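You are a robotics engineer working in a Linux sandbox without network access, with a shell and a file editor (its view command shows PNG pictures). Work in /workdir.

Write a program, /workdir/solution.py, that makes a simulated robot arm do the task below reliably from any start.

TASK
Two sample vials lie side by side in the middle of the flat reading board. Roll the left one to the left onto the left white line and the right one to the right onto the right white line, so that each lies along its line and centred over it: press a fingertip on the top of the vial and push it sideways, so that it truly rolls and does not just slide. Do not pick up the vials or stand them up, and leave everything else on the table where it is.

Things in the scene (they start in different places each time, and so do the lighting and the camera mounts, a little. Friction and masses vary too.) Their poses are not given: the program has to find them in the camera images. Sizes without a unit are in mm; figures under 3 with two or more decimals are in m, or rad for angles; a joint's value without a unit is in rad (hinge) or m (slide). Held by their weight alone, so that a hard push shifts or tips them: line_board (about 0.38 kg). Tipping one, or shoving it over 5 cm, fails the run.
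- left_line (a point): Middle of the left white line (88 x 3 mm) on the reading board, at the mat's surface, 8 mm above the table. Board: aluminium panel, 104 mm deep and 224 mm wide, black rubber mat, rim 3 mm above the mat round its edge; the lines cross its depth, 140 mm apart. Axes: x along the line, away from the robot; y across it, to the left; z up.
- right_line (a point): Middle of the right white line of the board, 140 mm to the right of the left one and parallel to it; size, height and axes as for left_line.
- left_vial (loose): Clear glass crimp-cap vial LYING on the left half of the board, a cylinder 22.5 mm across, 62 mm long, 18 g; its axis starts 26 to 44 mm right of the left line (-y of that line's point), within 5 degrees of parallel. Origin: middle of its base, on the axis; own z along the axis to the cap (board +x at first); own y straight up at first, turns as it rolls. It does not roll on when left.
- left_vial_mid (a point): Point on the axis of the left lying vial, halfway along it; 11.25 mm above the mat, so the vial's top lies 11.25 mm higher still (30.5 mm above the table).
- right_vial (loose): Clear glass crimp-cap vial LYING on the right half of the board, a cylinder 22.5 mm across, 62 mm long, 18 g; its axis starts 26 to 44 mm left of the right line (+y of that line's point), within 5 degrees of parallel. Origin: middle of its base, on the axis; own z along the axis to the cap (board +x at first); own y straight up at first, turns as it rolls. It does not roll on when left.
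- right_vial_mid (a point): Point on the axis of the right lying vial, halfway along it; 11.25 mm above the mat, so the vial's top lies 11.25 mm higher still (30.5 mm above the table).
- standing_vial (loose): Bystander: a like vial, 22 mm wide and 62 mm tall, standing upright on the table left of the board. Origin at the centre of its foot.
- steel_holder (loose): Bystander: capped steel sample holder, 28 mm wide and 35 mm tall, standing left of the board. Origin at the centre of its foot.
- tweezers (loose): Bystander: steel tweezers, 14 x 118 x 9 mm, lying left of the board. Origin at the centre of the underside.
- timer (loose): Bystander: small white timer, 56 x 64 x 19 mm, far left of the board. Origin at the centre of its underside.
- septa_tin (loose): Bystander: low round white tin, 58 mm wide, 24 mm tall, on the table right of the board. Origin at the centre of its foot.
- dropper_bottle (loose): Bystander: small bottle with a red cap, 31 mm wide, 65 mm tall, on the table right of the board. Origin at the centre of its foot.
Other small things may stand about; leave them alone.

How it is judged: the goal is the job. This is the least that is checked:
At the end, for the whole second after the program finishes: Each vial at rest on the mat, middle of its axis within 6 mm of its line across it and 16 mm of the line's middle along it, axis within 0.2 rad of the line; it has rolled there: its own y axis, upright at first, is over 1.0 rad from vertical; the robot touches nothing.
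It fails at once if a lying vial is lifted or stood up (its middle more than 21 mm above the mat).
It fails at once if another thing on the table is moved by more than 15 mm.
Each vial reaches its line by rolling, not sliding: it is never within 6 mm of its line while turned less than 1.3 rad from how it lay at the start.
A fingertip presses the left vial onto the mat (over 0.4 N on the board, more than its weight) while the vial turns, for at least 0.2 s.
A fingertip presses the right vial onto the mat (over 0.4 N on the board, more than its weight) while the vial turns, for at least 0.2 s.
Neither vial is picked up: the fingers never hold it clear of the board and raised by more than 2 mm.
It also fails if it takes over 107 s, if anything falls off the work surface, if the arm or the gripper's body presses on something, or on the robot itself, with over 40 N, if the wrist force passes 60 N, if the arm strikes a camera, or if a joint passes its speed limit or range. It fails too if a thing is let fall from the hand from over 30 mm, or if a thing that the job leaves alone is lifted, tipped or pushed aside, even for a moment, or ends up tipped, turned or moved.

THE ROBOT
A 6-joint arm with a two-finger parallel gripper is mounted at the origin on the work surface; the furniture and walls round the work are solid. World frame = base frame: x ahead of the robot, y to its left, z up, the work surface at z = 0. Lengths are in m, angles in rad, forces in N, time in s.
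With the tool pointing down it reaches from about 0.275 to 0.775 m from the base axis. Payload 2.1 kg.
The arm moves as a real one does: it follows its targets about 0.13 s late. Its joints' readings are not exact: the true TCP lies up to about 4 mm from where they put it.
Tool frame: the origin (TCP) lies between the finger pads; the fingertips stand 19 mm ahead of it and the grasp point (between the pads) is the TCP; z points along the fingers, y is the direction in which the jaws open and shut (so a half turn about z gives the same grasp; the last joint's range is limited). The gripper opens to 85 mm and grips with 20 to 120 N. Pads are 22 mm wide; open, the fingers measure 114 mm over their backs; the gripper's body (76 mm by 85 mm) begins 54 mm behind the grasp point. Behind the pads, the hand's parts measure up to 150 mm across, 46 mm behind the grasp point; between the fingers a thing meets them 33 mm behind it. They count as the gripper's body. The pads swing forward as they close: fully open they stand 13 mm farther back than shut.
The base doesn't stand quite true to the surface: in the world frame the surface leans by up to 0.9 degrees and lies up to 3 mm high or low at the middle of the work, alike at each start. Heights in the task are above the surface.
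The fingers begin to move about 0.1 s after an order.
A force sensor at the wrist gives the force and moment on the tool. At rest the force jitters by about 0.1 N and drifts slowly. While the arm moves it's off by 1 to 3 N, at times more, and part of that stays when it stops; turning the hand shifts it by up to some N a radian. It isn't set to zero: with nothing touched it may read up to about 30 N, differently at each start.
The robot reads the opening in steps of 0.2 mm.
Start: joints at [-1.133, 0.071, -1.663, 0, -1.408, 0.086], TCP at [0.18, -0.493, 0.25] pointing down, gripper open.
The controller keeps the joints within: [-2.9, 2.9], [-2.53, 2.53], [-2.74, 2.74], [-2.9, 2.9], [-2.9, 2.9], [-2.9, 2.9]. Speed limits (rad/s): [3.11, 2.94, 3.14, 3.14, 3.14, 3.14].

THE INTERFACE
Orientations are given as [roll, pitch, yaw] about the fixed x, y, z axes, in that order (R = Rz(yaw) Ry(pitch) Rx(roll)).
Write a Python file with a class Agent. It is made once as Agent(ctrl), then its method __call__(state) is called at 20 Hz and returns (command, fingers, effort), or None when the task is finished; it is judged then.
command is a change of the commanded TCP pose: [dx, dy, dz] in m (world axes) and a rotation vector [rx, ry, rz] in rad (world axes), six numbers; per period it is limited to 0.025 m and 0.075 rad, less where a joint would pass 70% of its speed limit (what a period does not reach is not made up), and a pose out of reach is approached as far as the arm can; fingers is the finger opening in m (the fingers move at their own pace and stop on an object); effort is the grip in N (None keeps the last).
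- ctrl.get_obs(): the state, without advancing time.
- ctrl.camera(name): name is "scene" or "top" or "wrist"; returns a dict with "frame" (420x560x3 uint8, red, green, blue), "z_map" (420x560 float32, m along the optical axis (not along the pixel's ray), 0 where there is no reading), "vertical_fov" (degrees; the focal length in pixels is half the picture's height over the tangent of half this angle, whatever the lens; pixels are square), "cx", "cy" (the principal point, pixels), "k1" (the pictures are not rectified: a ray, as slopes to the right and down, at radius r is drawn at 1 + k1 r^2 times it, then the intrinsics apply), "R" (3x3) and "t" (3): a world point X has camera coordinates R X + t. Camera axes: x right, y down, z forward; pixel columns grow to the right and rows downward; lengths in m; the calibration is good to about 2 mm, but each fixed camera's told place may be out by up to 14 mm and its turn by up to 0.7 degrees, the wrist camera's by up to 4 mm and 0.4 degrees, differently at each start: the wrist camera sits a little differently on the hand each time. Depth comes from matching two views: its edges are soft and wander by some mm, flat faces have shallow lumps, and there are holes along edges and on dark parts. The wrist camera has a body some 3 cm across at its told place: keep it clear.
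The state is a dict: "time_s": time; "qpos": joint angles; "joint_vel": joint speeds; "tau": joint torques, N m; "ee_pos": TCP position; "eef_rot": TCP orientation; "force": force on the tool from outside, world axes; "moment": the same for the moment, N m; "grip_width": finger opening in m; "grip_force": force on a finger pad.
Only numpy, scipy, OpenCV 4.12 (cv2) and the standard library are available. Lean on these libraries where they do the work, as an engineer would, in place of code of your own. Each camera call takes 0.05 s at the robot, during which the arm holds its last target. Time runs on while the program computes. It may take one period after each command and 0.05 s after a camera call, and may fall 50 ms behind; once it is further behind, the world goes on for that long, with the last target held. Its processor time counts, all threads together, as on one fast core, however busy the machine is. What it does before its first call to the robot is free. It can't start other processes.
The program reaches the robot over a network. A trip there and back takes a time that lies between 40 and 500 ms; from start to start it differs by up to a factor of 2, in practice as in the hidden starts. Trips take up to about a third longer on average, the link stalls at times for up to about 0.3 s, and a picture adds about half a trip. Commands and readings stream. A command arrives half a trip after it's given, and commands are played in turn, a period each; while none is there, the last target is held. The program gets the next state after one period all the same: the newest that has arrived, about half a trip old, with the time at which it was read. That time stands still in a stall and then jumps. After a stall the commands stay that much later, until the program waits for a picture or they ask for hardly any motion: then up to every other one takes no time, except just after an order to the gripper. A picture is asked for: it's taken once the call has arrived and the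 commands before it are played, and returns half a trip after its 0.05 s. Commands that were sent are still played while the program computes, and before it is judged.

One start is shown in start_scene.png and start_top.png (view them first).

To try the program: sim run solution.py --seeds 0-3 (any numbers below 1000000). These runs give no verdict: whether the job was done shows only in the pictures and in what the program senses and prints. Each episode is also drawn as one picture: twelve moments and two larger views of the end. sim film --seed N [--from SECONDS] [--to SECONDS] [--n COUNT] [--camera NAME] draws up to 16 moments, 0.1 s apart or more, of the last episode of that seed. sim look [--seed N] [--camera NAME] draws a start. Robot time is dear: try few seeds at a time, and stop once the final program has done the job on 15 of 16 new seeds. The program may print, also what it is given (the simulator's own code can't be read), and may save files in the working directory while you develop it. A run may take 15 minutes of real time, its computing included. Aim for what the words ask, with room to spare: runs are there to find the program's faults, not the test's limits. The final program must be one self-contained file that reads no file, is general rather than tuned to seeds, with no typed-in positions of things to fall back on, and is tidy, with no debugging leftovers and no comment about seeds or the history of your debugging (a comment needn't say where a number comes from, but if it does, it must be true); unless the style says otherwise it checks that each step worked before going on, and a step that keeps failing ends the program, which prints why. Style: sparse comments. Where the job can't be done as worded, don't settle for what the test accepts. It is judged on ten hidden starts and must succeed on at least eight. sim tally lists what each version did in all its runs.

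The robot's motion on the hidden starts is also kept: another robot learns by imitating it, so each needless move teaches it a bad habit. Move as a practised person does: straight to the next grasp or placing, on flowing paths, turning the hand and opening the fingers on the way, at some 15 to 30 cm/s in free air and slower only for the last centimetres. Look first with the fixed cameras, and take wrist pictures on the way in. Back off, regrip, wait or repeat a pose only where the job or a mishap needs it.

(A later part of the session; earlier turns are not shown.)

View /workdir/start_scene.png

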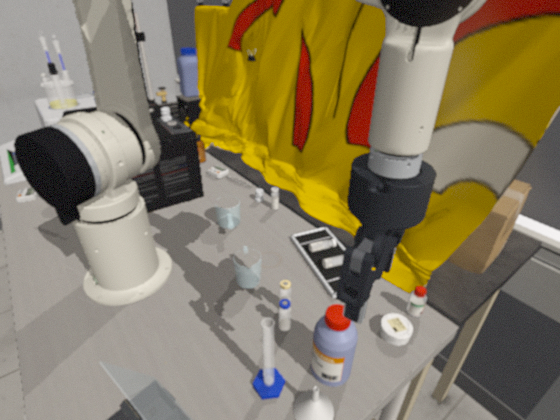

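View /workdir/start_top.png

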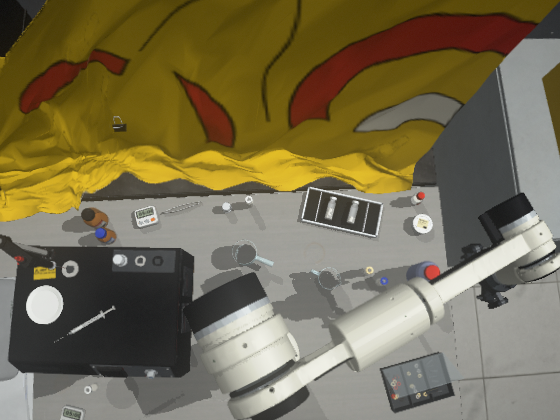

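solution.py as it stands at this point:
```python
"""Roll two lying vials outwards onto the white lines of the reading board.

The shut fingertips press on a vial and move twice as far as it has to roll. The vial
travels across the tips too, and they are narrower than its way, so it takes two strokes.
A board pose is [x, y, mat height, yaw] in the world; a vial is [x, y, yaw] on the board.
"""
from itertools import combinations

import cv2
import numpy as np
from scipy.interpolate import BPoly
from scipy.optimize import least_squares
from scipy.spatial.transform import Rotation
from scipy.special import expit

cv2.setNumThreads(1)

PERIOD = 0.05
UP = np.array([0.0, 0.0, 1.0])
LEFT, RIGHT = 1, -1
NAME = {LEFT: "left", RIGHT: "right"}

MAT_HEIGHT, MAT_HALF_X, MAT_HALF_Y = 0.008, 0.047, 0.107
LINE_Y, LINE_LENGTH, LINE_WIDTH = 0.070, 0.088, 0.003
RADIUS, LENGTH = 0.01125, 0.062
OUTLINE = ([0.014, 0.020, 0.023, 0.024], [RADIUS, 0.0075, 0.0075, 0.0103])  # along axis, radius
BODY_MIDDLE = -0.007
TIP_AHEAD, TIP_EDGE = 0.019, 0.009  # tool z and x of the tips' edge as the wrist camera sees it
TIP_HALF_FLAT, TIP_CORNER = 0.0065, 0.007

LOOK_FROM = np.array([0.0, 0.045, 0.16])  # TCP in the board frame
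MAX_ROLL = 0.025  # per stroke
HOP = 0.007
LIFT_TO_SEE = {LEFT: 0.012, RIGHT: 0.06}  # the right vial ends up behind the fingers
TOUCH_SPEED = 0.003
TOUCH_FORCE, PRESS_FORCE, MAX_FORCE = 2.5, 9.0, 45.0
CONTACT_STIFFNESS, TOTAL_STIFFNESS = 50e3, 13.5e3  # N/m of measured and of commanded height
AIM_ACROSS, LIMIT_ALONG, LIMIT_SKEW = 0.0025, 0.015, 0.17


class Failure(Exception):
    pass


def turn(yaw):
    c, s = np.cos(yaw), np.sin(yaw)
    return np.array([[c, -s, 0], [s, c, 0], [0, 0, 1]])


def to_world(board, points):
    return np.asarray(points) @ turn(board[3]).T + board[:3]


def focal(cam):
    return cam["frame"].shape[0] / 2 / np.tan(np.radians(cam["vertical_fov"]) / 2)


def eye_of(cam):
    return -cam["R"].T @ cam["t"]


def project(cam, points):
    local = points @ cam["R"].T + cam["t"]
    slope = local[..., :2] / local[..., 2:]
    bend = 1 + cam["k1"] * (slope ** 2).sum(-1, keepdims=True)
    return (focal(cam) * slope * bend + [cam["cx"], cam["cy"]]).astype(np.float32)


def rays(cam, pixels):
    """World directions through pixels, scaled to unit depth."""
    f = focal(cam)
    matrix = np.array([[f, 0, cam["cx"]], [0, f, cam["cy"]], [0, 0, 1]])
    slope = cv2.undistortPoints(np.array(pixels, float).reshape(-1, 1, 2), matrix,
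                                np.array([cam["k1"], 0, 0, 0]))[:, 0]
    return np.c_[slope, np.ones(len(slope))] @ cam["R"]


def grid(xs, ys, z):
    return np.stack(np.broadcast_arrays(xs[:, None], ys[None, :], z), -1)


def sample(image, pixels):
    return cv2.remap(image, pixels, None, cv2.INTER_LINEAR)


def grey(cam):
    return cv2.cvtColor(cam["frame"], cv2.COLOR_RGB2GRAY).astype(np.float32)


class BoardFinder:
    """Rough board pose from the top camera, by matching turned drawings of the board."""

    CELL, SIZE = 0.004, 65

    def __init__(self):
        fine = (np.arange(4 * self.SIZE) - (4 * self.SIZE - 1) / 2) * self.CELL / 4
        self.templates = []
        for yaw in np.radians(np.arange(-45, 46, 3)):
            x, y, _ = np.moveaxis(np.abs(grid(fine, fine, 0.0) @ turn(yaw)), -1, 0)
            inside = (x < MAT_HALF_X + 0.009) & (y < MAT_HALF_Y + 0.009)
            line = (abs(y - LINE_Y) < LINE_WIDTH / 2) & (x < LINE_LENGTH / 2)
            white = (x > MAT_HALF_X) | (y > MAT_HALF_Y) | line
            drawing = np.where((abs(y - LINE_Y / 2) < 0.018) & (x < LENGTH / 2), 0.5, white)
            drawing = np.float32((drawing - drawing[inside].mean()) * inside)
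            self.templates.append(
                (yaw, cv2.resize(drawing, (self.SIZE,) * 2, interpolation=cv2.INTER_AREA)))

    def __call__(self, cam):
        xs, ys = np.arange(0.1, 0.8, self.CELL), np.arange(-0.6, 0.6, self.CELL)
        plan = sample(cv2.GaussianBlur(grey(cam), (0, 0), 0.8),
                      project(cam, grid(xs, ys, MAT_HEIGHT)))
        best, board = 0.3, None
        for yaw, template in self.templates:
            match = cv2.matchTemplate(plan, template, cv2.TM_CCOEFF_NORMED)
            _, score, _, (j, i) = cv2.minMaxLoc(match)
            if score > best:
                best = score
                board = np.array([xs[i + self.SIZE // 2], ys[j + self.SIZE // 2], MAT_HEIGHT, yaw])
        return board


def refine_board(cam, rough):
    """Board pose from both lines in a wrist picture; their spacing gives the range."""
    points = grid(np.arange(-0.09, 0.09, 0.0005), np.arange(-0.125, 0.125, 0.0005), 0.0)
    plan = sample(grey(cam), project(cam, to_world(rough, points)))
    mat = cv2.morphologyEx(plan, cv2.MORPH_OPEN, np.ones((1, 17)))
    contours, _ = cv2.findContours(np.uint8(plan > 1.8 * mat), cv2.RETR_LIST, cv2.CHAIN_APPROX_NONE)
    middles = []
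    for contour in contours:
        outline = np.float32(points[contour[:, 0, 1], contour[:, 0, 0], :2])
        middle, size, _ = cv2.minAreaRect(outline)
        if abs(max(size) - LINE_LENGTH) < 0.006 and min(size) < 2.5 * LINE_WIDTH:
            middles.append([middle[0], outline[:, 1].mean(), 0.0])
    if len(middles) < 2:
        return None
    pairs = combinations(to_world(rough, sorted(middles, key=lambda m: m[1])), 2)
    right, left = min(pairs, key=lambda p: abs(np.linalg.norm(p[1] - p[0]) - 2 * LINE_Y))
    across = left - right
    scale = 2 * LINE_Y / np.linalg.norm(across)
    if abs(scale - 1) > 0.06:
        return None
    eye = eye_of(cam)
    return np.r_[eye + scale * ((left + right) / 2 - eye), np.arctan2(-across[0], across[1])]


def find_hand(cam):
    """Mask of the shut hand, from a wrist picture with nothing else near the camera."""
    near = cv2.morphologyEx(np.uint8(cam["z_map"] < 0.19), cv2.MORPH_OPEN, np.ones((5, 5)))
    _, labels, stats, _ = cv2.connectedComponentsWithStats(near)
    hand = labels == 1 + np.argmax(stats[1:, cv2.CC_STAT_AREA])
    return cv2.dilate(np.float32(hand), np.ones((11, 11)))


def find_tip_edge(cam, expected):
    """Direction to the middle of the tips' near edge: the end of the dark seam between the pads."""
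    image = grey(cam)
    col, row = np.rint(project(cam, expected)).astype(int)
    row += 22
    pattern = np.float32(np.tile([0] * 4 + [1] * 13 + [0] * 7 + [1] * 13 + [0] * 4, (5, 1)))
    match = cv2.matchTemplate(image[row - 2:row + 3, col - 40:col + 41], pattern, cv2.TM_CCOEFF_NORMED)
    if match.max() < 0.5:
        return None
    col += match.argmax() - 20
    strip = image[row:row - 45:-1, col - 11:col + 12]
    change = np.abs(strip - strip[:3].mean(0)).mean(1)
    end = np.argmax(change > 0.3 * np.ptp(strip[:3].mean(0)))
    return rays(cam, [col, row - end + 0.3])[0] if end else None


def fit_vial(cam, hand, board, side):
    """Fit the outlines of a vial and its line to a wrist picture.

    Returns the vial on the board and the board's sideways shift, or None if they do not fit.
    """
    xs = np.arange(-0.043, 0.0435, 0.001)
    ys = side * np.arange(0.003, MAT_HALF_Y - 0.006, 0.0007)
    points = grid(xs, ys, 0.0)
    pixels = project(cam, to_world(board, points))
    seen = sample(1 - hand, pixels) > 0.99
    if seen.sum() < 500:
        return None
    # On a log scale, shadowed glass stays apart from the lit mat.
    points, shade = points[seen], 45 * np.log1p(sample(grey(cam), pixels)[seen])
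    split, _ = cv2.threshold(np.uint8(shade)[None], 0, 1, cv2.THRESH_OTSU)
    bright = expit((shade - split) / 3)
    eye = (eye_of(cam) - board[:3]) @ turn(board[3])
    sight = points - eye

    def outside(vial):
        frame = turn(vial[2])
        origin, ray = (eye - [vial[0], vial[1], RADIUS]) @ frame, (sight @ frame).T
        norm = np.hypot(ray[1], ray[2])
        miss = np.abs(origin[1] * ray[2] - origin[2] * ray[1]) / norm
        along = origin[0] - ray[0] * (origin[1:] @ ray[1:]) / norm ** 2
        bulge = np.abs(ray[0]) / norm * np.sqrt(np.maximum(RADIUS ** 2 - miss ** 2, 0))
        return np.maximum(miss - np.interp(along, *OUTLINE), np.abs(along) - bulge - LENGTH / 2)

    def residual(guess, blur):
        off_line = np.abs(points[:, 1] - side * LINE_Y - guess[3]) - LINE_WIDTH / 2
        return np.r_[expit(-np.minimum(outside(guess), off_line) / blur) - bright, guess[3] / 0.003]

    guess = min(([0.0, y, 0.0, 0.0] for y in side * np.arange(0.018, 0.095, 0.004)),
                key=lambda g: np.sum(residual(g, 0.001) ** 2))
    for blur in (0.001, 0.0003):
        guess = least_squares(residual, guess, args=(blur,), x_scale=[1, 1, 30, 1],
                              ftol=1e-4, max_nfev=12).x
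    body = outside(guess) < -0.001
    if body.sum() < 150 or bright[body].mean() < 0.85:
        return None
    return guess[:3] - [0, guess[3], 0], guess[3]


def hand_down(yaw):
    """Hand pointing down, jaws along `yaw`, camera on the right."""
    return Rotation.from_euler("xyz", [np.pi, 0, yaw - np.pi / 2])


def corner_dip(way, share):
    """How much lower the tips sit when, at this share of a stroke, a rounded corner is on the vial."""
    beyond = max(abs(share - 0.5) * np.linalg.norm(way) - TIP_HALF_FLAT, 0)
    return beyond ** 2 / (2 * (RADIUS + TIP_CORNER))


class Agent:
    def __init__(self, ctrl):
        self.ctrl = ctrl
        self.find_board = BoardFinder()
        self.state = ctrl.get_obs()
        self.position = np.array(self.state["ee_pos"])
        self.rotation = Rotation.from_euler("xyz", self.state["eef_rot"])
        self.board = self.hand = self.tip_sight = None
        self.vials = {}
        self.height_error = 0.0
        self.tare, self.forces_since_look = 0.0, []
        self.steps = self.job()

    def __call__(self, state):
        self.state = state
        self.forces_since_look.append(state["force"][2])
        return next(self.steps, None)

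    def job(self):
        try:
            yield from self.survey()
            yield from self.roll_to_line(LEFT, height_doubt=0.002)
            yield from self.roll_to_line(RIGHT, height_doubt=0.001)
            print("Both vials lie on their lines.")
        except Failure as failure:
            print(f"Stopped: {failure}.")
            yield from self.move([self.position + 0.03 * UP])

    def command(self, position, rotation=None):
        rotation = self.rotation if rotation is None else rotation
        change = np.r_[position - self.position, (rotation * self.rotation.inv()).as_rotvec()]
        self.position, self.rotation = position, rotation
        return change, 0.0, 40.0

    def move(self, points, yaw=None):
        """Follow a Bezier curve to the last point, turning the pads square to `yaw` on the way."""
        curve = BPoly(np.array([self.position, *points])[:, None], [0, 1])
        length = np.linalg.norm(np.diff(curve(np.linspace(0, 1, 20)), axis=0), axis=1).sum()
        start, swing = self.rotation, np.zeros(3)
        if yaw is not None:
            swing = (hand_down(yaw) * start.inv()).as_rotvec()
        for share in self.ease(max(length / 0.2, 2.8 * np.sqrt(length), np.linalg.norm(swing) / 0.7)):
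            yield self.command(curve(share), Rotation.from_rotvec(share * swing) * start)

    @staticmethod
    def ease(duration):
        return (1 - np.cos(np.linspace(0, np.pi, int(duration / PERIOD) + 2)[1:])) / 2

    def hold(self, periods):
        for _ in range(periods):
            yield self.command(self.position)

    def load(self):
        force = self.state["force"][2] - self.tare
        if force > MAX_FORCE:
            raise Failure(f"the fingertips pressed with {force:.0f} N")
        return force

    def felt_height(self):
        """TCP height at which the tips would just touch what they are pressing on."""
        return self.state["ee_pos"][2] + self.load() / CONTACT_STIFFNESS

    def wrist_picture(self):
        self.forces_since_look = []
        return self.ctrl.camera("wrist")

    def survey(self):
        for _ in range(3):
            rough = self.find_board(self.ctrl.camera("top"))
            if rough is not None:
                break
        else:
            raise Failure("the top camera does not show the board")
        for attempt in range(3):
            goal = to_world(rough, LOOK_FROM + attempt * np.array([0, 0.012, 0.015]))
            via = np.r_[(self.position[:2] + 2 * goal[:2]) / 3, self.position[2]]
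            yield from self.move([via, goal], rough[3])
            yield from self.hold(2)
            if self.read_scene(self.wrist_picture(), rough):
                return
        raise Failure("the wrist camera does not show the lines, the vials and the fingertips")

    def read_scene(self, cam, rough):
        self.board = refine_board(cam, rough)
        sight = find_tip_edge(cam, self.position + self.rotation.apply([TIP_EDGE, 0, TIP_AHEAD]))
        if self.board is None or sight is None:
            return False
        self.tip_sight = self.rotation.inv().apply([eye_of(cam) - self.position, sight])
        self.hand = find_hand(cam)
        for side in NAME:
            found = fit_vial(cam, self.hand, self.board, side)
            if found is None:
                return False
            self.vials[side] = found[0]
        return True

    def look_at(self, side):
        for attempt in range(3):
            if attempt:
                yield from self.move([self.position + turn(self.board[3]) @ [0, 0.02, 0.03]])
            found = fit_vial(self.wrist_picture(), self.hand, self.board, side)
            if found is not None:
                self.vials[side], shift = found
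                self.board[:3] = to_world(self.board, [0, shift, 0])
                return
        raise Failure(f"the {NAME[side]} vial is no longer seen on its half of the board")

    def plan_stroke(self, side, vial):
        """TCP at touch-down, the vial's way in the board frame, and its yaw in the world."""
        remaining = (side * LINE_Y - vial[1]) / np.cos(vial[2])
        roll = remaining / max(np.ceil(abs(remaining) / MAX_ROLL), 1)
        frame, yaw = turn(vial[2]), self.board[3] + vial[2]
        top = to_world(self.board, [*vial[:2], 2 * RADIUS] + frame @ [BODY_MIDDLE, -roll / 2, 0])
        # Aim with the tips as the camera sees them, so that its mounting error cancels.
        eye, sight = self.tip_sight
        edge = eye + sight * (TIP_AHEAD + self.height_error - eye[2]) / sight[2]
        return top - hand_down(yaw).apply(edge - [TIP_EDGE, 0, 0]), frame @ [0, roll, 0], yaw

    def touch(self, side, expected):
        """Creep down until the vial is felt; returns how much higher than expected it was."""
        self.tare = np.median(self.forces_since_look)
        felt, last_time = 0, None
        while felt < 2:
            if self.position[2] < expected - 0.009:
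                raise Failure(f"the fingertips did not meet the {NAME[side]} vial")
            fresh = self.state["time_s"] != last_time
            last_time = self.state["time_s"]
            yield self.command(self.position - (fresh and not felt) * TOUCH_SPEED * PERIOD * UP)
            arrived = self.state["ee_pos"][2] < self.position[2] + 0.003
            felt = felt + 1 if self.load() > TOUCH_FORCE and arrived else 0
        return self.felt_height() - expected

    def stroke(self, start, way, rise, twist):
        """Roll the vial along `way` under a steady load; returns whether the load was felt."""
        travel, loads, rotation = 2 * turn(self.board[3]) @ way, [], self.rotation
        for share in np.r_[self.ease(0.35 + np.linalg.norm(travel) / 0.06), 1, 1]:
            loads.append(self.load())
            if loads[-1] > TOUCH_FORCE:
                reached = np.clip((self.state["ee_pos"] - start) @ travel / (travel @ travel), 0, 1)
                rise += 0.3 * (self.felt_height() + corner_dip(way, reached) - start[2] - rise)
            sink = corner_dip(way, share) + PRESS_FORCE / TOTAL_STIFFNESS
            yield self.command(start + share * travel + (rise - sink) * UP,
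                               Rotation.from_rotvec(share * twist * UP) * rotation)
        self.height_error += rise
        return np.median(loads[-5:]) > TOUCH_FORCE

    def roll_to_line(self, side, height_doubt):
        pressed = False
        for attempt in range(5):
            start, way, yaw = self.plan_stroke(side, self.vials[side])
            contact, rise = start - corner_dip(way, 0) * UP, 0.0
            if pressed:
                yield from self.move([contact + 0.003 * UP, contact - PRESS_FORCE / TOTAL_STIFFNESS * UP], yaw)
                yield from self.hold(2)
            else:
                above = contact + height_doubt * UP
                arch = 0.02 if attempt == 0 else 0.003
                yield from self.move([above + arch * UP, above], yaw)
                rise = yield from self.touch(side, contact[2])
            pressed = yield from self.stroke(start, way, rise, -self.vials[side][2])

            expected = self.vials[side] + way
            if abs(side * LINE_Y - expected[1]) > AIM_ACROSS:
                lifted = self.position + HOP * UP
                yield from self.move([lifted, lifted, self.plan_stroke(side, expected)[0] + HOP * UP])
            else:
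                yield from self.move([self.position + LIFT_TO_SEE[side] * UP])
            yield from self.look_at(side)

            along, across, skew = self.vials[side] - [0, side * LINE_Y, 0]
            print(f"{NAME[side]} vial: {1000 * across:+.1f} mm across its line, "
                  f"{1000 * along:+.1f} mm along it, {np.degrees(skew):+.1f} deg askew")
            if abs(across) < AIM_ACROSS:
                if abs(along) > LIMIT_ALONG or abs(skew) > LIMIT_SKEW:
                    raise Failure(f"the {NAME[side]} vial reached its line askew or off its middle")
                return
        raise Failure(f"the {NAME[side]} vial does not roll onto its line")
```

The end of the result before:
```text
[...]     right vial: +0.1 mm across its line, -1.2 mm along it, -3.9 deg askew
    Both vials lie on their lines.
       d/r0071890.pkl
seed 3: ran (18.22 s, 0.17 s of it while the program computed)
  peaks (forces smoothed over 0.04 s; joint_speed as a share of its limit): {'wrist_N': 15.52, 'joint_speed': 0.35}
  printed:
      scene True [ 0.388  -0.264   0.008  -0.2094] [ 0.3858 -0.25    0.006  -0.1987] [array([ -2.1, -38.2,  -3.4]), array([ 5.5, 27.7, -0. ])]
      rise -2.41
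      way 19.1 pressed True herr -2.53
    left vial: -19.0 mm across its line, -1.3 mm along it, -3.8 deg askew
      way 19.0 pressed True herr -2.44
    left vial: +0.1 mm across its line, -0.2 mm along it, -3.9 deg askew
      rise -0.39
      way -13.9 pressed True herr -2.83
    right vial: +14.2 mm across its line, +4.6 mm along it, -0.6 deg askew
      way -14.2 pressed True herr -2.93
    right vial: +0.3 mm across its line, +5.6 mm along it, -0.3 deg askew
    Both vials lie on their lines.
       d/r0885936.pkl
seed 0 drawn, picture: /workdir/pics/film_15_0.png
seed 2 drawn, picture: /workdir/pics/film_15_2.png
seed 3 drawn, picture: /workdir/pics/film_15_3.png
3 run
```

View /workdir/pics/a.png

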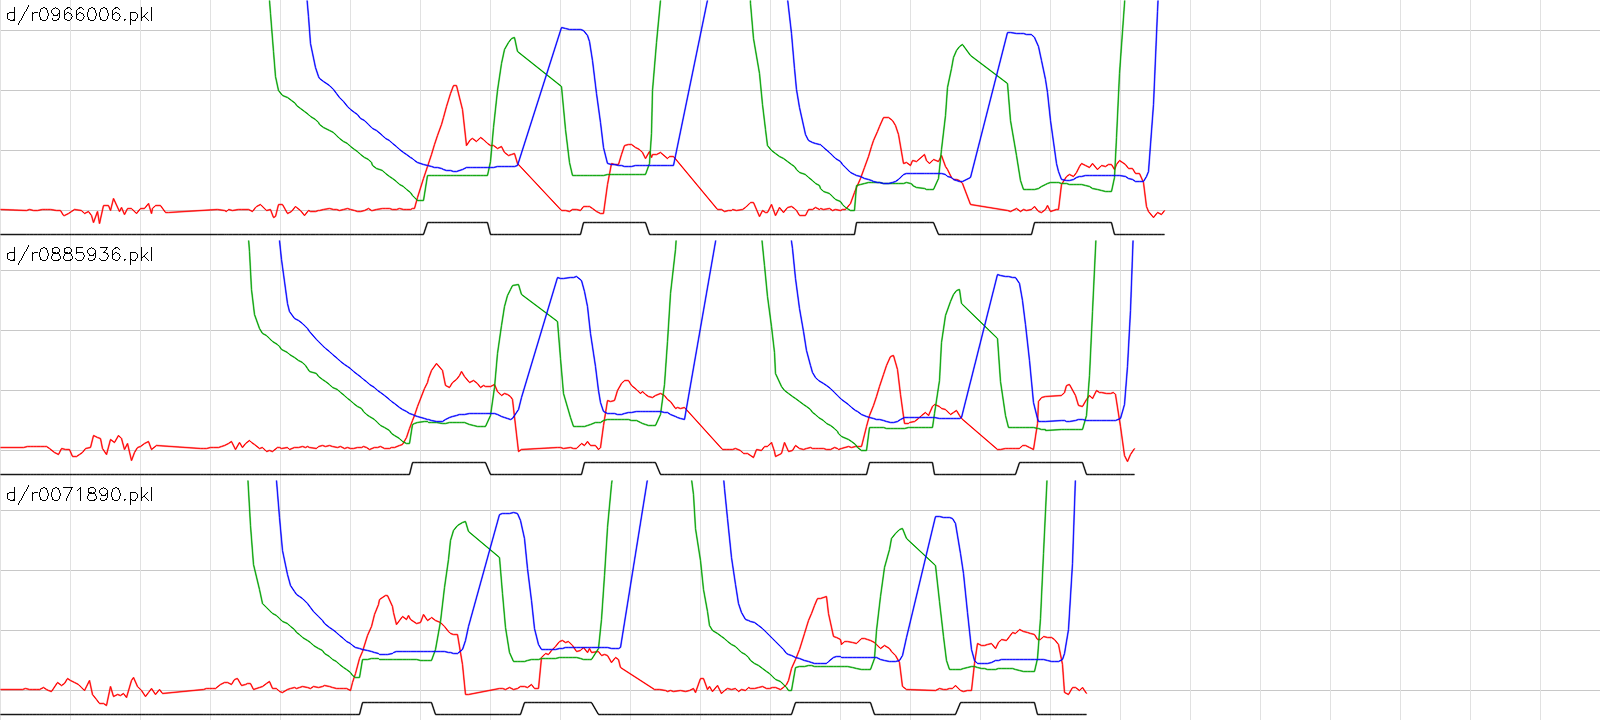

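```bash
cd /workdir; python3 - <<'E'
s=open('solution.py').read()
def R(a,b):
    global s
    assert a in s,a
    s=s.replace(a,b)
R('rise, twist):','rise):')
R('travel, loads, rotation = 2 * turn(self.board[3]) @ way, [], self.rotation','travel, loads = 2 * turn(self.board[3]) @ way, []')
R(''' * UP,
                               Rotation.from_rotvec(share * twist * UP) * rotation)''',' * UP)')
R('rise, -self.vials[side][2])','rise)')
R('''        for attempt in range(5):
            start,''','''        for _ in range(5):
            start,''')
R('arch = 0.02 if attempt == 0 else 0.003','arch = min(self.position[2] - above[2], 0.02)')
R('turning the pads square to `yaw` on the way','turning the hand to `yaw` on the way')
open('solution.py','w').write(s)
E
sim run solution.py --seeds 100-105
```

```text
seed 100: ran (16.87 s, 0.07 s of it while the program computed)
  peaks (forces smoothed over 0.04 s; joint_speed as a share of its limit): {'wrist_N': 14.53, 'joint_speed': 0.36}
  printed:
    left vial: -15.7 mm across its line, +7.3 mm along it, +3.0 deg askew
    left vial: +0.0 mm across its line, +7.0 mm along it, +2.8 deg askew
    right vial: +14.4 mm across its line, +5.3 mm along it, -2.7 deg askew
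    right vial: +0.1 mm across its line, +5.0 mm along it, -2.7 deg askew
    Both vials lie on their lines.
seed 101: ran (18.28 s, 0.07 s of it while the program computed)
  peaks (forces smoothed over 0.04 s; joint_speed as a share of its limit): {'wrist_N': 16.5, 'joint_speed': 0.35}
  printed:
    left vial: -13.9 mm across its line, +0.8 mm along it, -2.2 deg askew
    left vial: -0.2 mm across its line, +1.7 mm along it, -2.3 deg askew
    right vial: +16.1 mm across its line, +7.5 mm along it, +0.5 deg askew
    right vial: -0.3 mm across its line, +8.3 mm along it, +1.1 deg askew
    Both vials lie on their lines.
seed 102: ran (17.48 s, 0.07 s of it while the program computed)
  peaks (forces smoothed over 0.04 s; joint_speed as a share of its limit): {'wrist_N': 15.24, 'joint_speed': 0.36}
  printed:
    left vial: -18.0 mm across its line, +4.9 mm along it, +0.3 deg askew
    left vial: +0.3 mm across its line, +5.2 mm along it, +0.3 deg askew
    right vial: +14.6 mm across its line, +7.2 mm along it, -1.8 deg askew
    right vial: +0.0 mm across its line, +7.6 mm along it, -1.9 deg askew
    Both vials lie on their lines.
seed 103: ran (18.33 s, 0.07 s of it while the program computed)
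  peaks (forces smoothed over 0.04 s; joint_speed as a share of its limit): {'wrist_N': 16.99, 'joint_speed': 0.32}
  printed:
    left vial: -20.4 mm across its line, +6.6 mm along it, +0.9 deg askew
    left vial: +0.2 mm across its line, +6.4 mm along it, +0.9 deg askew
    right vial: +18.2 mm across its line, +5.9 mm along it, +1.4 deg askew
    right vial: -0.3 mm across its line, +6.7 mm along it, +1.6 deg askew
    Both vials lie on their lines.
seed 104: ran (17.21 s, 0.07 s of it while the program computed)
  peaks (forces smoothed over 0.04 s; joint_speed as a share of its limit): {'wrist_N': 14.03, 'joint_speed': 0.36}
  printed:
    left vial: -15.4 mm across its line, +2.1 mm along it, -1.9 deg askew
    left vial: -0.1 mm across its line, +3.0 mm along it, -1.9 deg askew
    right vial: +21.0 mm across its line, +4.5 mm along it, -1.2 deg askew
    right vial: -0.6 mm across its line, +4.1 mm along it, -0.9 deg askew
    Both vials lie on their lines.
seed 105: ran (18.22 s, 0.05 s of it while the program computed)
  peaks (forces smoothed over 0.04 s; joint_speed as a share of its limit): {'wrist_N': 17.53, 'joint_speed': 0.34}
  printed:
    left vial: -20.1 mm across its line, +1.6 mm along it, -0.0 deg askew
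    left vial: -0.0 mm across its line, +2.0 mm along it, -0.2 deg askew
    right vial: +16.5 mm across its line, +4.1 mm along it, +1.6 deg askew
    right vial: +0.2 mm across its line, +5.2 mm along it, +1.8 deg askew
    Both vials lie on their lines.
seed 100 drawn, picture: /workdir/pics/film_21_100.png
seed 101 drawn, picture: /workdir/pics/film_21_101.png
seed 102 drawn, picture: /workdir/pics/film_21_102.png
seed 103 drawn, picture: /workdir/pics/film_21_103.png
seed 104 drawn, picture: /workdir/pics/film_21_104.png
seed 105 drawn, picture: /workdir/pics/film_21_105.png
6 run
```

```bash
cd /workdir; sim film --seed 103 --from 5.5 --to 10.5 --n 16 --camera wrist | tee o.txt; cp $(grep -o '/workdir/pics/[^ ]*png' o.txt | head -1) pics/a.png
```

View /workdir/pics/a.png

```text
picture: /workdir/pics/part_0_103.png
```

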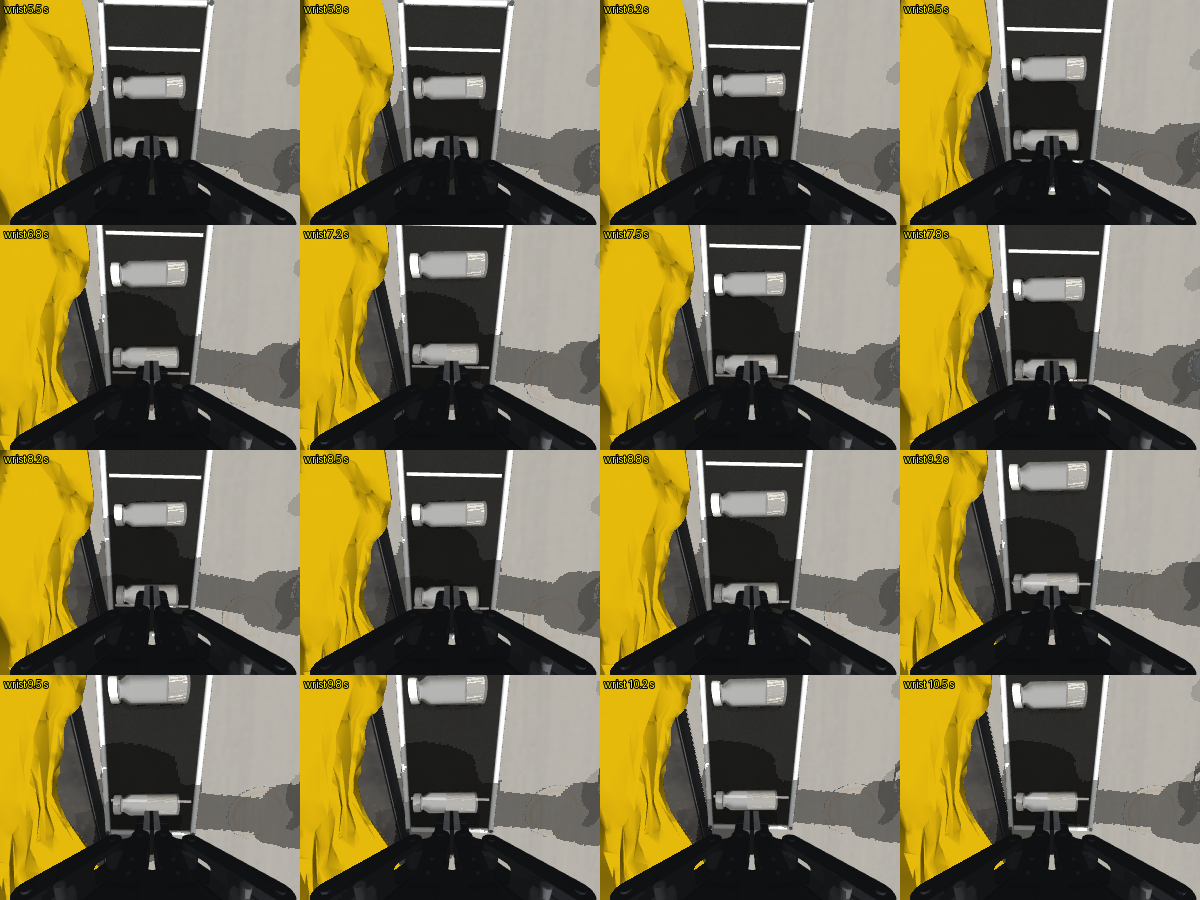

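```bash
cd /workdir; sim run solution.py --seeds 106-115 | grep -v drawn; python3 - <<'E'
import cv2,glob,numpy as np
T=[]
for s in range(100,116):
    im=cv2.imread(sorted(glob.glob(f'pics/film_*_{s}.png'))[-1])
    T.append(np.hstack([im[840:1040,200:400],cv2.resize(im[850:950,890:1015],(250,200),interpolation=cv2.INTER_CUBIC)]))
cv2.imwrite('pics/a.png',np.vstack([np.hstack(T[i:i+4]) for i in range(0,16,4)]))
E
sim tally; sed -n '1,45p;175,400p' solution.py
```

View /workdir/pics/a.png

```text
seed 106: ran (16.72 s, 0.06 s of it while the program computed)
  peaks (forces smoothed over 0.04 s; joint_speed as a share of its limit): {'wrist_N': 15.8, 'joint_speed': 0.35}
  printed:
    left vial: -21.5 mm across its line, +7.5 mm along it, -3.8 deg askew
    left vial: -0.1 mm across its line, +8.5 mm along it, -4.1 deg askew
    right vial: +0.3 mm across its line, -1.9 mm along it, -5.7 deg askew
    Both vials lie on their lines.
seed 107: ran (16.85 s, 0.07 s of it while the program computed)
  peaks (forces smoothed over 0.04 s; joint_speed as a share of its limit): {'wrist_N': 16.79, 'joint_speed': 0.33}
  printed:
    left vial: -19.9 mm across its line, +0.1 mm along it, +4.5 deg askew
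    left vial: +0.1 mm across its line, -1.0 mm along it, +4.3 deg askew
    right vial: +20.1 mm across its line, -3.2 mm along it, -2.9 deg askew
    right vial: +0.1 mm across its line, -3.4 mm along it, -2.7 deg askew
    Both vials lie on their lines.
seed 108: ran (17.6 s, 0.06 s of it while the program computed)
  peaks (forces smoothed over 0.04 s; joint_speed as a share of its limit): {'wrist_N': 15.35, 'joint_speed': 0.36}
  printed:
    left vial: -20.2 mm across its line, -2.1 mm along it, +3.6 deg askew
    left vial: -0.0 mm across its line, -3.2 mm along it, +3.2 deg askew
    right vial: +19.0 mm across its line, +2.0 mm along it, -0.3 deg askew
    right vial: +0.2 mm across its line, +2.1 mm along it, -0.1 deg askew
    Both vials lie on their lines.
seed 109: ran (18.17 s, 0.07 s of it while the program computed)
  peaks (forces smoothed over 0.04 s; joint_speed as a share of its limit): {'wrist_N': 13.05, 'joint_speed': 0.36}
  printed:
    left vial: -20.2 mm across its line, +4.6 mm along it, -0.7 deg askew
    left vial: -0.3 mm across its line, +5.0 mm along it, -0.8 deg askew
    right vial: +22.1 mm across its line, +3.7 mm along it, -1.1 deg askew
    right vial: +0.1 mm across its line, +3.1 mm along it, -1.1 deg askew
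    Both vials lie on their lines.
seed 110: ran (18.94 s, 0.07 s of it while the program computed)
  peaks (forces smoothed over 0.04 s; joint_speed as a share of its limit): {'wrist_N': 18.84, 'joint_speed': 0.35}
  printed:
    left vial: -13.3 mm across its line, -0.8 mm along it, +1.4 deg askew
    left vial: -0.3 mm across its line, -1.0 mm along it, +1.6 deg askew
    right vial: +16.5 mm across its line, -2.9 mm along it, -2.7 deg askew
    right vial: +0.4 mm across its line, -3.1 mm along it, -2.5 deg askew
    Both vials lie on their lines.
seed 111: ran (18.44 s, 0.05 s of it while the program computed)
  peaks (forces smoothed over 0.04 s; joint_speed as a share of its limit): {'wrist_N': 18.11, 'joint_speed': 0.35}
  printed:
    left vial: -20.0 mm across its line, +3.5 mm along it, +4.2 deg askew
    left vial: -0.1 mm across its line, +2.4 mm along it, +4.1 deg askew
    right vial: +15.5 mm across its line, -1.0 mm along it, +1.2 deg askew
    right vial: +0.4 mm across its line, -0.1 mm along it, +1.5 deg askew
    Both vials lie on their lines.
seed 112: ran (19.19 s, 0.07 s of it while the program computed)
  peaks (forces smoothed over 0.04 s; joint_speed as a share of its limit): {'wrist_N': 17.09, 'joint_speed': 0.37}
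  printed:
    left vial: -19.0 mm across its line, -1.4 mm along it, -2.1 deg askew
    left vial: +0.5 mm across its line, -0.6 mm along it, -2.5 deg askew
    right vial: +20.2 mm across its line, +0.9 mm along it, +2.8 deg askew
    right vial: +0.1 mm across its line, +2.8 mm along it, +2.9 deg askew
    Both vials lie on their lines.
seed 113: ran (17.96 s, 0.07 s of it while the program computed)
  peaks (forces smoothed over 0.04 s; joint_speed as a share of its limit): {'wrist_N': 19.5, 'joint_speed': 0.35}
  printed:
    left vial: -14.2 mm across its line, +3.6 mm along it, -3.6 deg askew
    left vial: +0.2 mm across its line, +4.5 mm along it, -3.8 deg askew
    right vial: +20.1 mm across its line, -1.7 mm along it, -0.0 deg askew
    right vial: +0.2 mm across its line, -1.3 mm along it, +0.4 deg askew
    Both vials lie on their lines.
seed 114: ran (15.58 s, 0.07 s of it while the program computed)
  peaks (forces smoothed over 0.04 s; joint_speed as a share of its limit): {'wrist_N': 14.76, 'joint_speed': 0.34}
  printed:
    left vial: -16.0 mm across its line, +3.5 mm along it, -0.1 deg askew
    left vial: -0.0 mm across its line, +3.8 mm along it, -0.5 deg askew
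    right vial: +12.8 mm across its line, +5.8 mm along it, -5.1 deg askew
    right vial: +0.2 mm across its line, +5.1 mm along it, -4.7 deg askew
    Both vials lie on their lines.
seed 115: ran (17.05 s, 0.07 s of it while the program computed)
  peaks (forces smoothed over 0.04 s; joint_speed as a share of its limit): {'wrist_N': 17.94, 'joint_speed': 0.34}
  printed:
    left vial: -23.4 mm across its line, -3.4 mm along it, -1.2 deg askew
    left vial: +0.2 mm across its line, -2.7 mm along it, -1.4 deg askew
    right vial: +16.2 mm across its line, -1.8 mm along it, -3.5 deg askew
    right vial: +0.3 mm across its line, -2.0 mm along it, -3.6 deg askew
    Both vials lie on their lines.
10 run
version 1, grab.py: 6 runs, on seeds 0-5; peak wrist force 0 N, highest fall 0 mm, largest shift of a thing to be left alone 0 mm
version 2, e1.py: 1 runs, on seeds 0; peak wrist force 1 N, highest fall 0 mm, largest shift of a thing to be left alone 0 mm
version 3, e2.py: 1 runs, on seeds 0; peak wrist force 24 N, highest fall 0 mm, largest shift of a thing to be left alone 0 mm
version 4, dbg.py: 4 runs, on seeds 0-3; peak wrist force 19 N, highest fall 0 mm, largest shift of a thing to be left alone 0 mm
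version 5, dbg.py: 3 runs, on seeds 0,2-3; peak wrist force 21 N, highest fall 0 mm, largest shift of a thing to be left alone 0 mm
version 6, solution.py as it stands: 16 runs, on seeds 100-115; peak wrist force 20 N, highest fall 0 mm, largest shift of a thing to be left alone 0 mm
"""Roll two lying vials outwards onto the white lines of the reading board.

The shut fingertips press on a vial and move twice as far as it has to roll. The vial
travels across the tips too, and they are narrower than its way, so it takes two strokes.
A board pose is [x, y, mat height, yaw] in the world; a vial is [x, y, yaw] on the board.
"""
from itertools import combinations

import cv2
import numpy as np
from scipy.interpolate import BPoly
from scipy.optimize import least_squares
from scipy.spatial.transform import Rotation
from scipy.special import expit

cv2.setNumThreads(1)

PERIOD = 0.05
UP = np.array([0.0, 0.0, 1.0])
LEFT, RIGHT = 1, -1
NAME = {LEFT: "left", RIGHT: "right"}

MAT_HEIGHT, MAT_HALF_X, MAT_HALF_Y = 0.008, 0.047, 0.107
LINE_Y, LINE_LENGTH, LINE_WIDTH = 0.070, 0.088, 0.003
RADIUS, LENGTH = 0.01125, 0.062
OUTLINE = ([0.014, 0.020, 0.023, 0.024], [RADIUS, 0.0075, 0.0075, 0.0103])  # along axis, radius
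BODY_MIDDLE = -0.007
TIP_AHEAD, TIP_EDGE = 0.019, 0.009  # tool z and x of the tips' edge as the wrist camera sees it
TIP_HALF_FLAT, TIP_CORNER = 0.0065, 0.007

LOOK_FROM = np.array([0.0, 0.045, 0.16])  # TCP in the board frame
MAX_ROLL = 0.025  # per stroke
HOP = 0.007
LIFT_TO_SEE = {LEFT: 0.012, RIGHT: 0.06}  # the right vial ends up behind the fingers
TOUCH_SPEED = 0.003
TOUCH_FORCE, PRESS_FORCE, MAX_FORCE = 2.5, 9.0, 45.0
CONTACT_STIFFNESS, TOTAL_STIFFNESS = 50e3, 13.5e3  # N/m of measured and of commanded height
AIM_ACROSS, LIMIT_ALONG, LIMIT_SKEW = 0.0025, 0.015, 0.17


class Failure(Exception):
    pass


def turn(yaw):
    xs = np.arange(-0.043, 0.0435, 0.001)
    ys = side * np.arange(0.003, MAT_HALF_Y - 0.006, 0.0007)
    points = grid(xs, ys, 0.0)
    pixels = project(cam, to_world(board, points))
    seen = sample(1 - hand, pixels) > 0.99
    if seen.sum() < 500:
        return None
    # On a log scale, shadowed glass stays apart from the lit mat.
    points, shade = points[seen], 45 * np.log1p(sample(grey(cam), pixels)[seen])
    split, _ = cv2.threshold(np.uint8(shade)[None], 0, 1, cv2.THRESH_OTSU)
    bright = expit((shade - split) / 3)
    eye = (eye_of(cam) - board[:3]) @ turn(board[3])
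    sight = points - eye

    def outside(vial):
        frame = turn(vial[2])
        origin, ray = (eye - [vial[0], vial[1], RADIUS]) @ frame, (sight @ frame).T
        norm = np.hypot(ray[1], ray[2])
        miss = np.abs(origin[1] * ray[2] - origin[2] * ray[1]) / norm
        along = origin[0] - ray[0] * (origin[1:] @ ray[1:]) / norm ** 2
        bulge = np.abs(ray[0]) / norm * np.sqrt(np.maximum(RADIUS ** 2 - miss ** 2, 0))
        return np.maximum(miss - np.interp(along, *OUTLINE), np.abs(along) - bulge - LENGTH / 2)

    def residual(guess, blur):
        off_line = np.abs(points[:, 1] - side * LINE_Y - guess[3]) - LINE_WIDTH / 2
        return np.r_[expit(-np.minimum(outside(guess), off_line) / blur) - bright, guess[3] / 0.003]

    guess = min(([0.0, y, 0.0, 0.0] for y in side * np.arange(0.018, 0.095, 0.004)),
                key=lambda g: np.sum(residual(g, 0.001) ** 2))
    for blur in (0.001, 0.0003):
        guess = least_squares(residual, guess, args=(blur,), x_scale=[1, 1, 30, 1],
                              ftol=1e-4, max_nfev=12).x
    body = outside(guess) < -0.001
    if body.sum() < 150 or bright[body].mean() < 0.85:
        return None
    return guess[:3] - [0, guess[3], 0], guess[3]


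def hand_down(yaw):
    """Hand pointing down, jaws along `yaw`, camera on the right."""
    return Rotation.from_euler("xyz", [np.pi, 0, yaw - np.pi / 2])


def corner_dip(way, share):
    """How much lower the tips sit when, at this share of a stroke, a rounded corner is on the vial."""
    beyond = max(abs(share - 0.5) * np.linalg.norm(way) - TIP_HALF_FLAT, 0)
    return beyond ** 2 / (2 * (RADIUS + TIP_CORNER))


class Agent:
    def __init__(self, ctrl):
        self.ctrl = ctrl
        self.find_board = BoardFinder()
        self.state = ctrl.get_obs()
        self.position = np.array(self.state["ee_pos"])
        self.rotation = Rotation.from_euler("xyz", self.state["eef_rot"])
        self.board = self.hand = self.tip_sight = None
        self.vials = {}
        self.height_error = 0.0
        self.tare, self.forces_since_look = 0.0, []
        self.steps = self.job()

    def __call__(self, state):
        self.state = state
        self.forces_since_look.append(state["force"][2])
        return next(self.steps, None)

    def job(self):
        try:
            yield from self.survey()
            yield from self.roll_to_line(LEFT, height_doubt=0.002)
            yield from self.roll_to_line(RIGHT, height_doubt=0.001)
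            print("Both vials lie on their lines.")
        except Failure as failure:
            print(f"Stopped: {failure}.")
            yield from self.move([self.position + 0.03 * UP])

    def command(self, position, rotation=None):
        rotation = self.rotation if rotation is None else rotation
        change = np.r_[position - self.position, (rotation * self.rotation.inv()).as_rotvec()]
        self.position, self.rotation = position, rotation
        return change, 0.0, 40.0

    def move(self, points, yaw=None):
        """Follow a Bezier curve to the last point, turning the hand to `yaw` on the way."""
        curve = BPoly(np.array([self.position, *points])[:, None], [0, 1])
        length = np.linalg.norm(np.diff(curve(np.linspace(0, 1, 20)), axis=0), axis=1).sum()
        start, swing = self.rotation, np.zeros(3)
        if yaw is not None:
            swing = (hand_down(yaw) * start.inv()).as_rotvec()
        for share in self.ease(max(length / 0.2, 2.8 * np.sqrt(length), np.linalg.norm(swing) / 0.7)):
            yield self.command(curve(share), Rotation.from_rotvec(share * swing) * start)

    @staticmethod
    def ease(duration):
        return (1 - np.cos(np.linspace(0, np.pi, int(duration / PERIOD) + 2)[1:])) / 2

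    def hold(self, periods):
        for _ in range(periods):
            yield self.command(self.position)

    def load(self):
        force = self.state["force"][2] - self.tare
        if force > MAX_FORCE:
            raise Failure(f"the fingertips pressed with {force:.0f} N")
        return force

    def felt_height(self):
        """TCP height at which the tips would just touch what they are pressing on."""
        return self.state["ee_pos"][2] + self.load() / CONTACT_STIFFNESS

    def wrist_picture(self):
        self.forces_since_look = []
        return self.ctrl.camera("wrist")

    def survey(self):
        for _ in range(3):
            rough = self.find_board(self.ctrl.camera("top"))
            if rough is not None:
                break
        else:
            raise Failure("the top camera does not show the board")
        for attempt in range(3):
            goal = to_world(rough, LOOK_FROM + attempt * np.array([0, 0.012, 0.015]))
            via = np.r_[(self.position[:2] + 2 * goal[:2]) / 3, self.position[2]]
            yield from self.move([via, goal], rough[3])
            yield from self.hold(2)
            if self.read_scene(self.wrist_picture(), rough):
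                return
        raise Failure("the wrist camera does not show the lines, the vials and the fingertips")

    def read_scene(self, cam, rough):
        self.board = refine_board(cam, rough)
        sight = find_tip_edge(cam, self.position + self.rotation.apply([TIP_EDGE, 0, TIP_AHEAD]))
        if self.board is None or sight is None:
            return False
        self.tip_sight = self.rotation.inv().apply([eye_of(cam) - self.position, sight])
        self.hand = find_hand(cam)
        for side in NAME:
            found = fit_vial(cam, self.hand, self.board, side)
            if found is None:
                return False
            self.vials[side] = found[0]
        return True

    def look_at(self, side):
        for attempt in range(3):
            if attempt:
                yield from self.move([self.position + turn(self.board[3]) @ [0, 0.02, 0.03]])
            found = fit_vial(self.wrist_picture(), self.hand, self.board, side)
            if found is not None:
                self.vials[side], shift = found
                self.board[:3] = to_world(self.board, [0, shift, 0])
                return
        raise Failure(f"the {NAME[side]} vial is no longer seen on its half of the board")

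    def plan_stroke(self, side, vial):
        """TCP at touch-down, the vial's way in the board frame, and its yaw in the world."""
        remaining = (side * LINE_Y - vial[1]) / np.cos(vial[2])
        roll = remaining / max(np.ceil(abs(remaining) / MAX_ROLL), 1)
        frame, yaw = turn(vial[2]), self.board[3] + vial[2]
        top = to_world(self.board, [*vial[:2], 2 * RADIUS] + frame @ [BODY_MIDDLE, -roll / 2, 0])
        # Aim with the tips as the camera sees them, so that its mounting error cancels.
        eye, sight = self.tip_sight
        edge = eye + sight * (TIP_AHEAD + self.height_error - eye[2]) / sight[2]
        return top - hand_down(yaw).apply(edge - [TIP_EDGE, 0, 0]), frame @ [0, roll, 0], yaw

    def touch(self, side, expected):
        """Creep down until the vial is felt; returns how much higher than expected it was."""
        self.tare = np.median(self.forces_since_look)
        felt, last_time = 0, None
        while felt < 2:
            if self.position[2] < expected - 0.009:
                raise Failure(f"the fingertips did not meet the {NAME[side]} vial")
            fresh = self.state["time_s"] != last_time
            last_time = self.state["time_s"]
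            yield self.command(self.position - (fresh and not felt) * TOUCH_SPEED * PERIOD * UP)
            arrived = self.state["ee_pos"][2] < self.position[2] + 0.003
            felt = felt + 1 if self.load() > TOUCH_FORCE and arrived else 0
        return self.felt_height() - expected

    def stroke(self, start, way, rise):
        """Roll the vial along `way` under a steady load; returns whether the load was felt."""
        travel, loads = 2 * turn(self.board[3]) @ way, []
        for share in np.r_[self.ease(0.35 + np.linalg.norm(travel) / 0.06), 1, 1]:
            loads.append(self.load())
            if loads[-1] > TOUCH_FORCE:
                reached = np.clip((self.state["ee_pos"] - start) @ travel / (travel @ travel), 0, 1)
                rise += 0.3 * (self.felt_height() + corner_dip(way, reached) - start[2] - rise)
            sink = corner_dip(way, share) + PRESS_FORCE / TOTAL_STIFFNESS
            yield self.command(start + share * travel + (rise - sink) * UP)
        self.height_error += rise
        return np.median(loads[-5:]) > TOUCH_FORCE

    def roll_to_line(self, side, height_doubt):
        pressed = False
        for _ in range(5):
            start, way, yaw = self.plan_stroke(side, self.vials[side])
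            contact, rise = start - corner_dip(way, 0) * UP, 0.0
            if pressed:
                yield from self.move([contact + 0.003 * UP, contact - PRESS_FORCE / TOTAL_STIFFNESS * UP], yaw)
                yield from self.hold(2)
            else:
                above = contact + height_doubt * UP
                arch = min(self.position[2] - above[2], 0.02)
                yield from self.move([above + arch * UP, above], yaw)
                rise = yield from self.touch(side, contact[2])
            pressed = yield from self.stroke(start, way, rise)

            expected = self.vials[side] + way
            if abs(side * LINE_Y - expected[1]) > AIM_ACROSS:
                lifted = self.position + HOP * UP
                yield from self.move([lifted, lifted, self.plan_stroke(side, expected)[0] + HOP * UP])
            else:
                yield from self.move([self.position + LIFT_TO_SEE[side] * UP])
            yield from self.look_at(side)

            along, across, skew = self.vials[side] - [0, side * LINE_Y, 0]
            print(f"{NAME[side]} vial: {1000 * across:+.1f} mm across its line, "
                  f"{1000 * along:+.1f} mm along it, {np.degrees(skew):+.1f} deg askew")
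            if abs(across) < AIM_ACROSS:
                if abs(along) > LIMIT_ALONG or abs(skew) > LIMIT_SKEW:
                    raise Failure(f"the {NAME[side]} vial reached its line askew or off its middle")
                return
        raise Failure(f"the {NAME[side]} vial does not roll onto its line")
```

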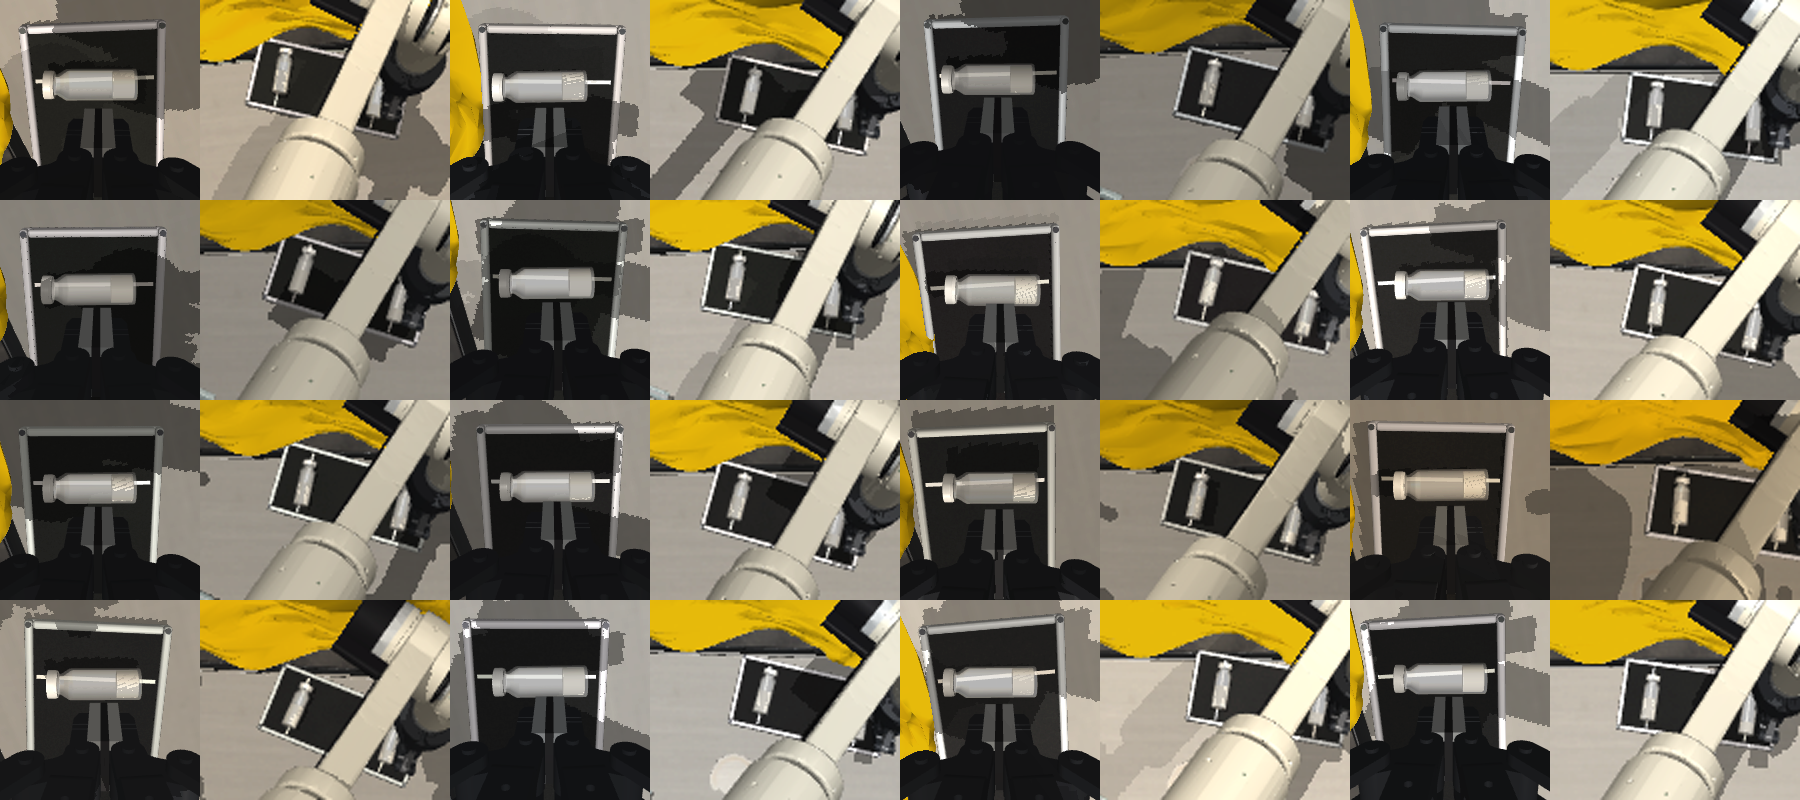

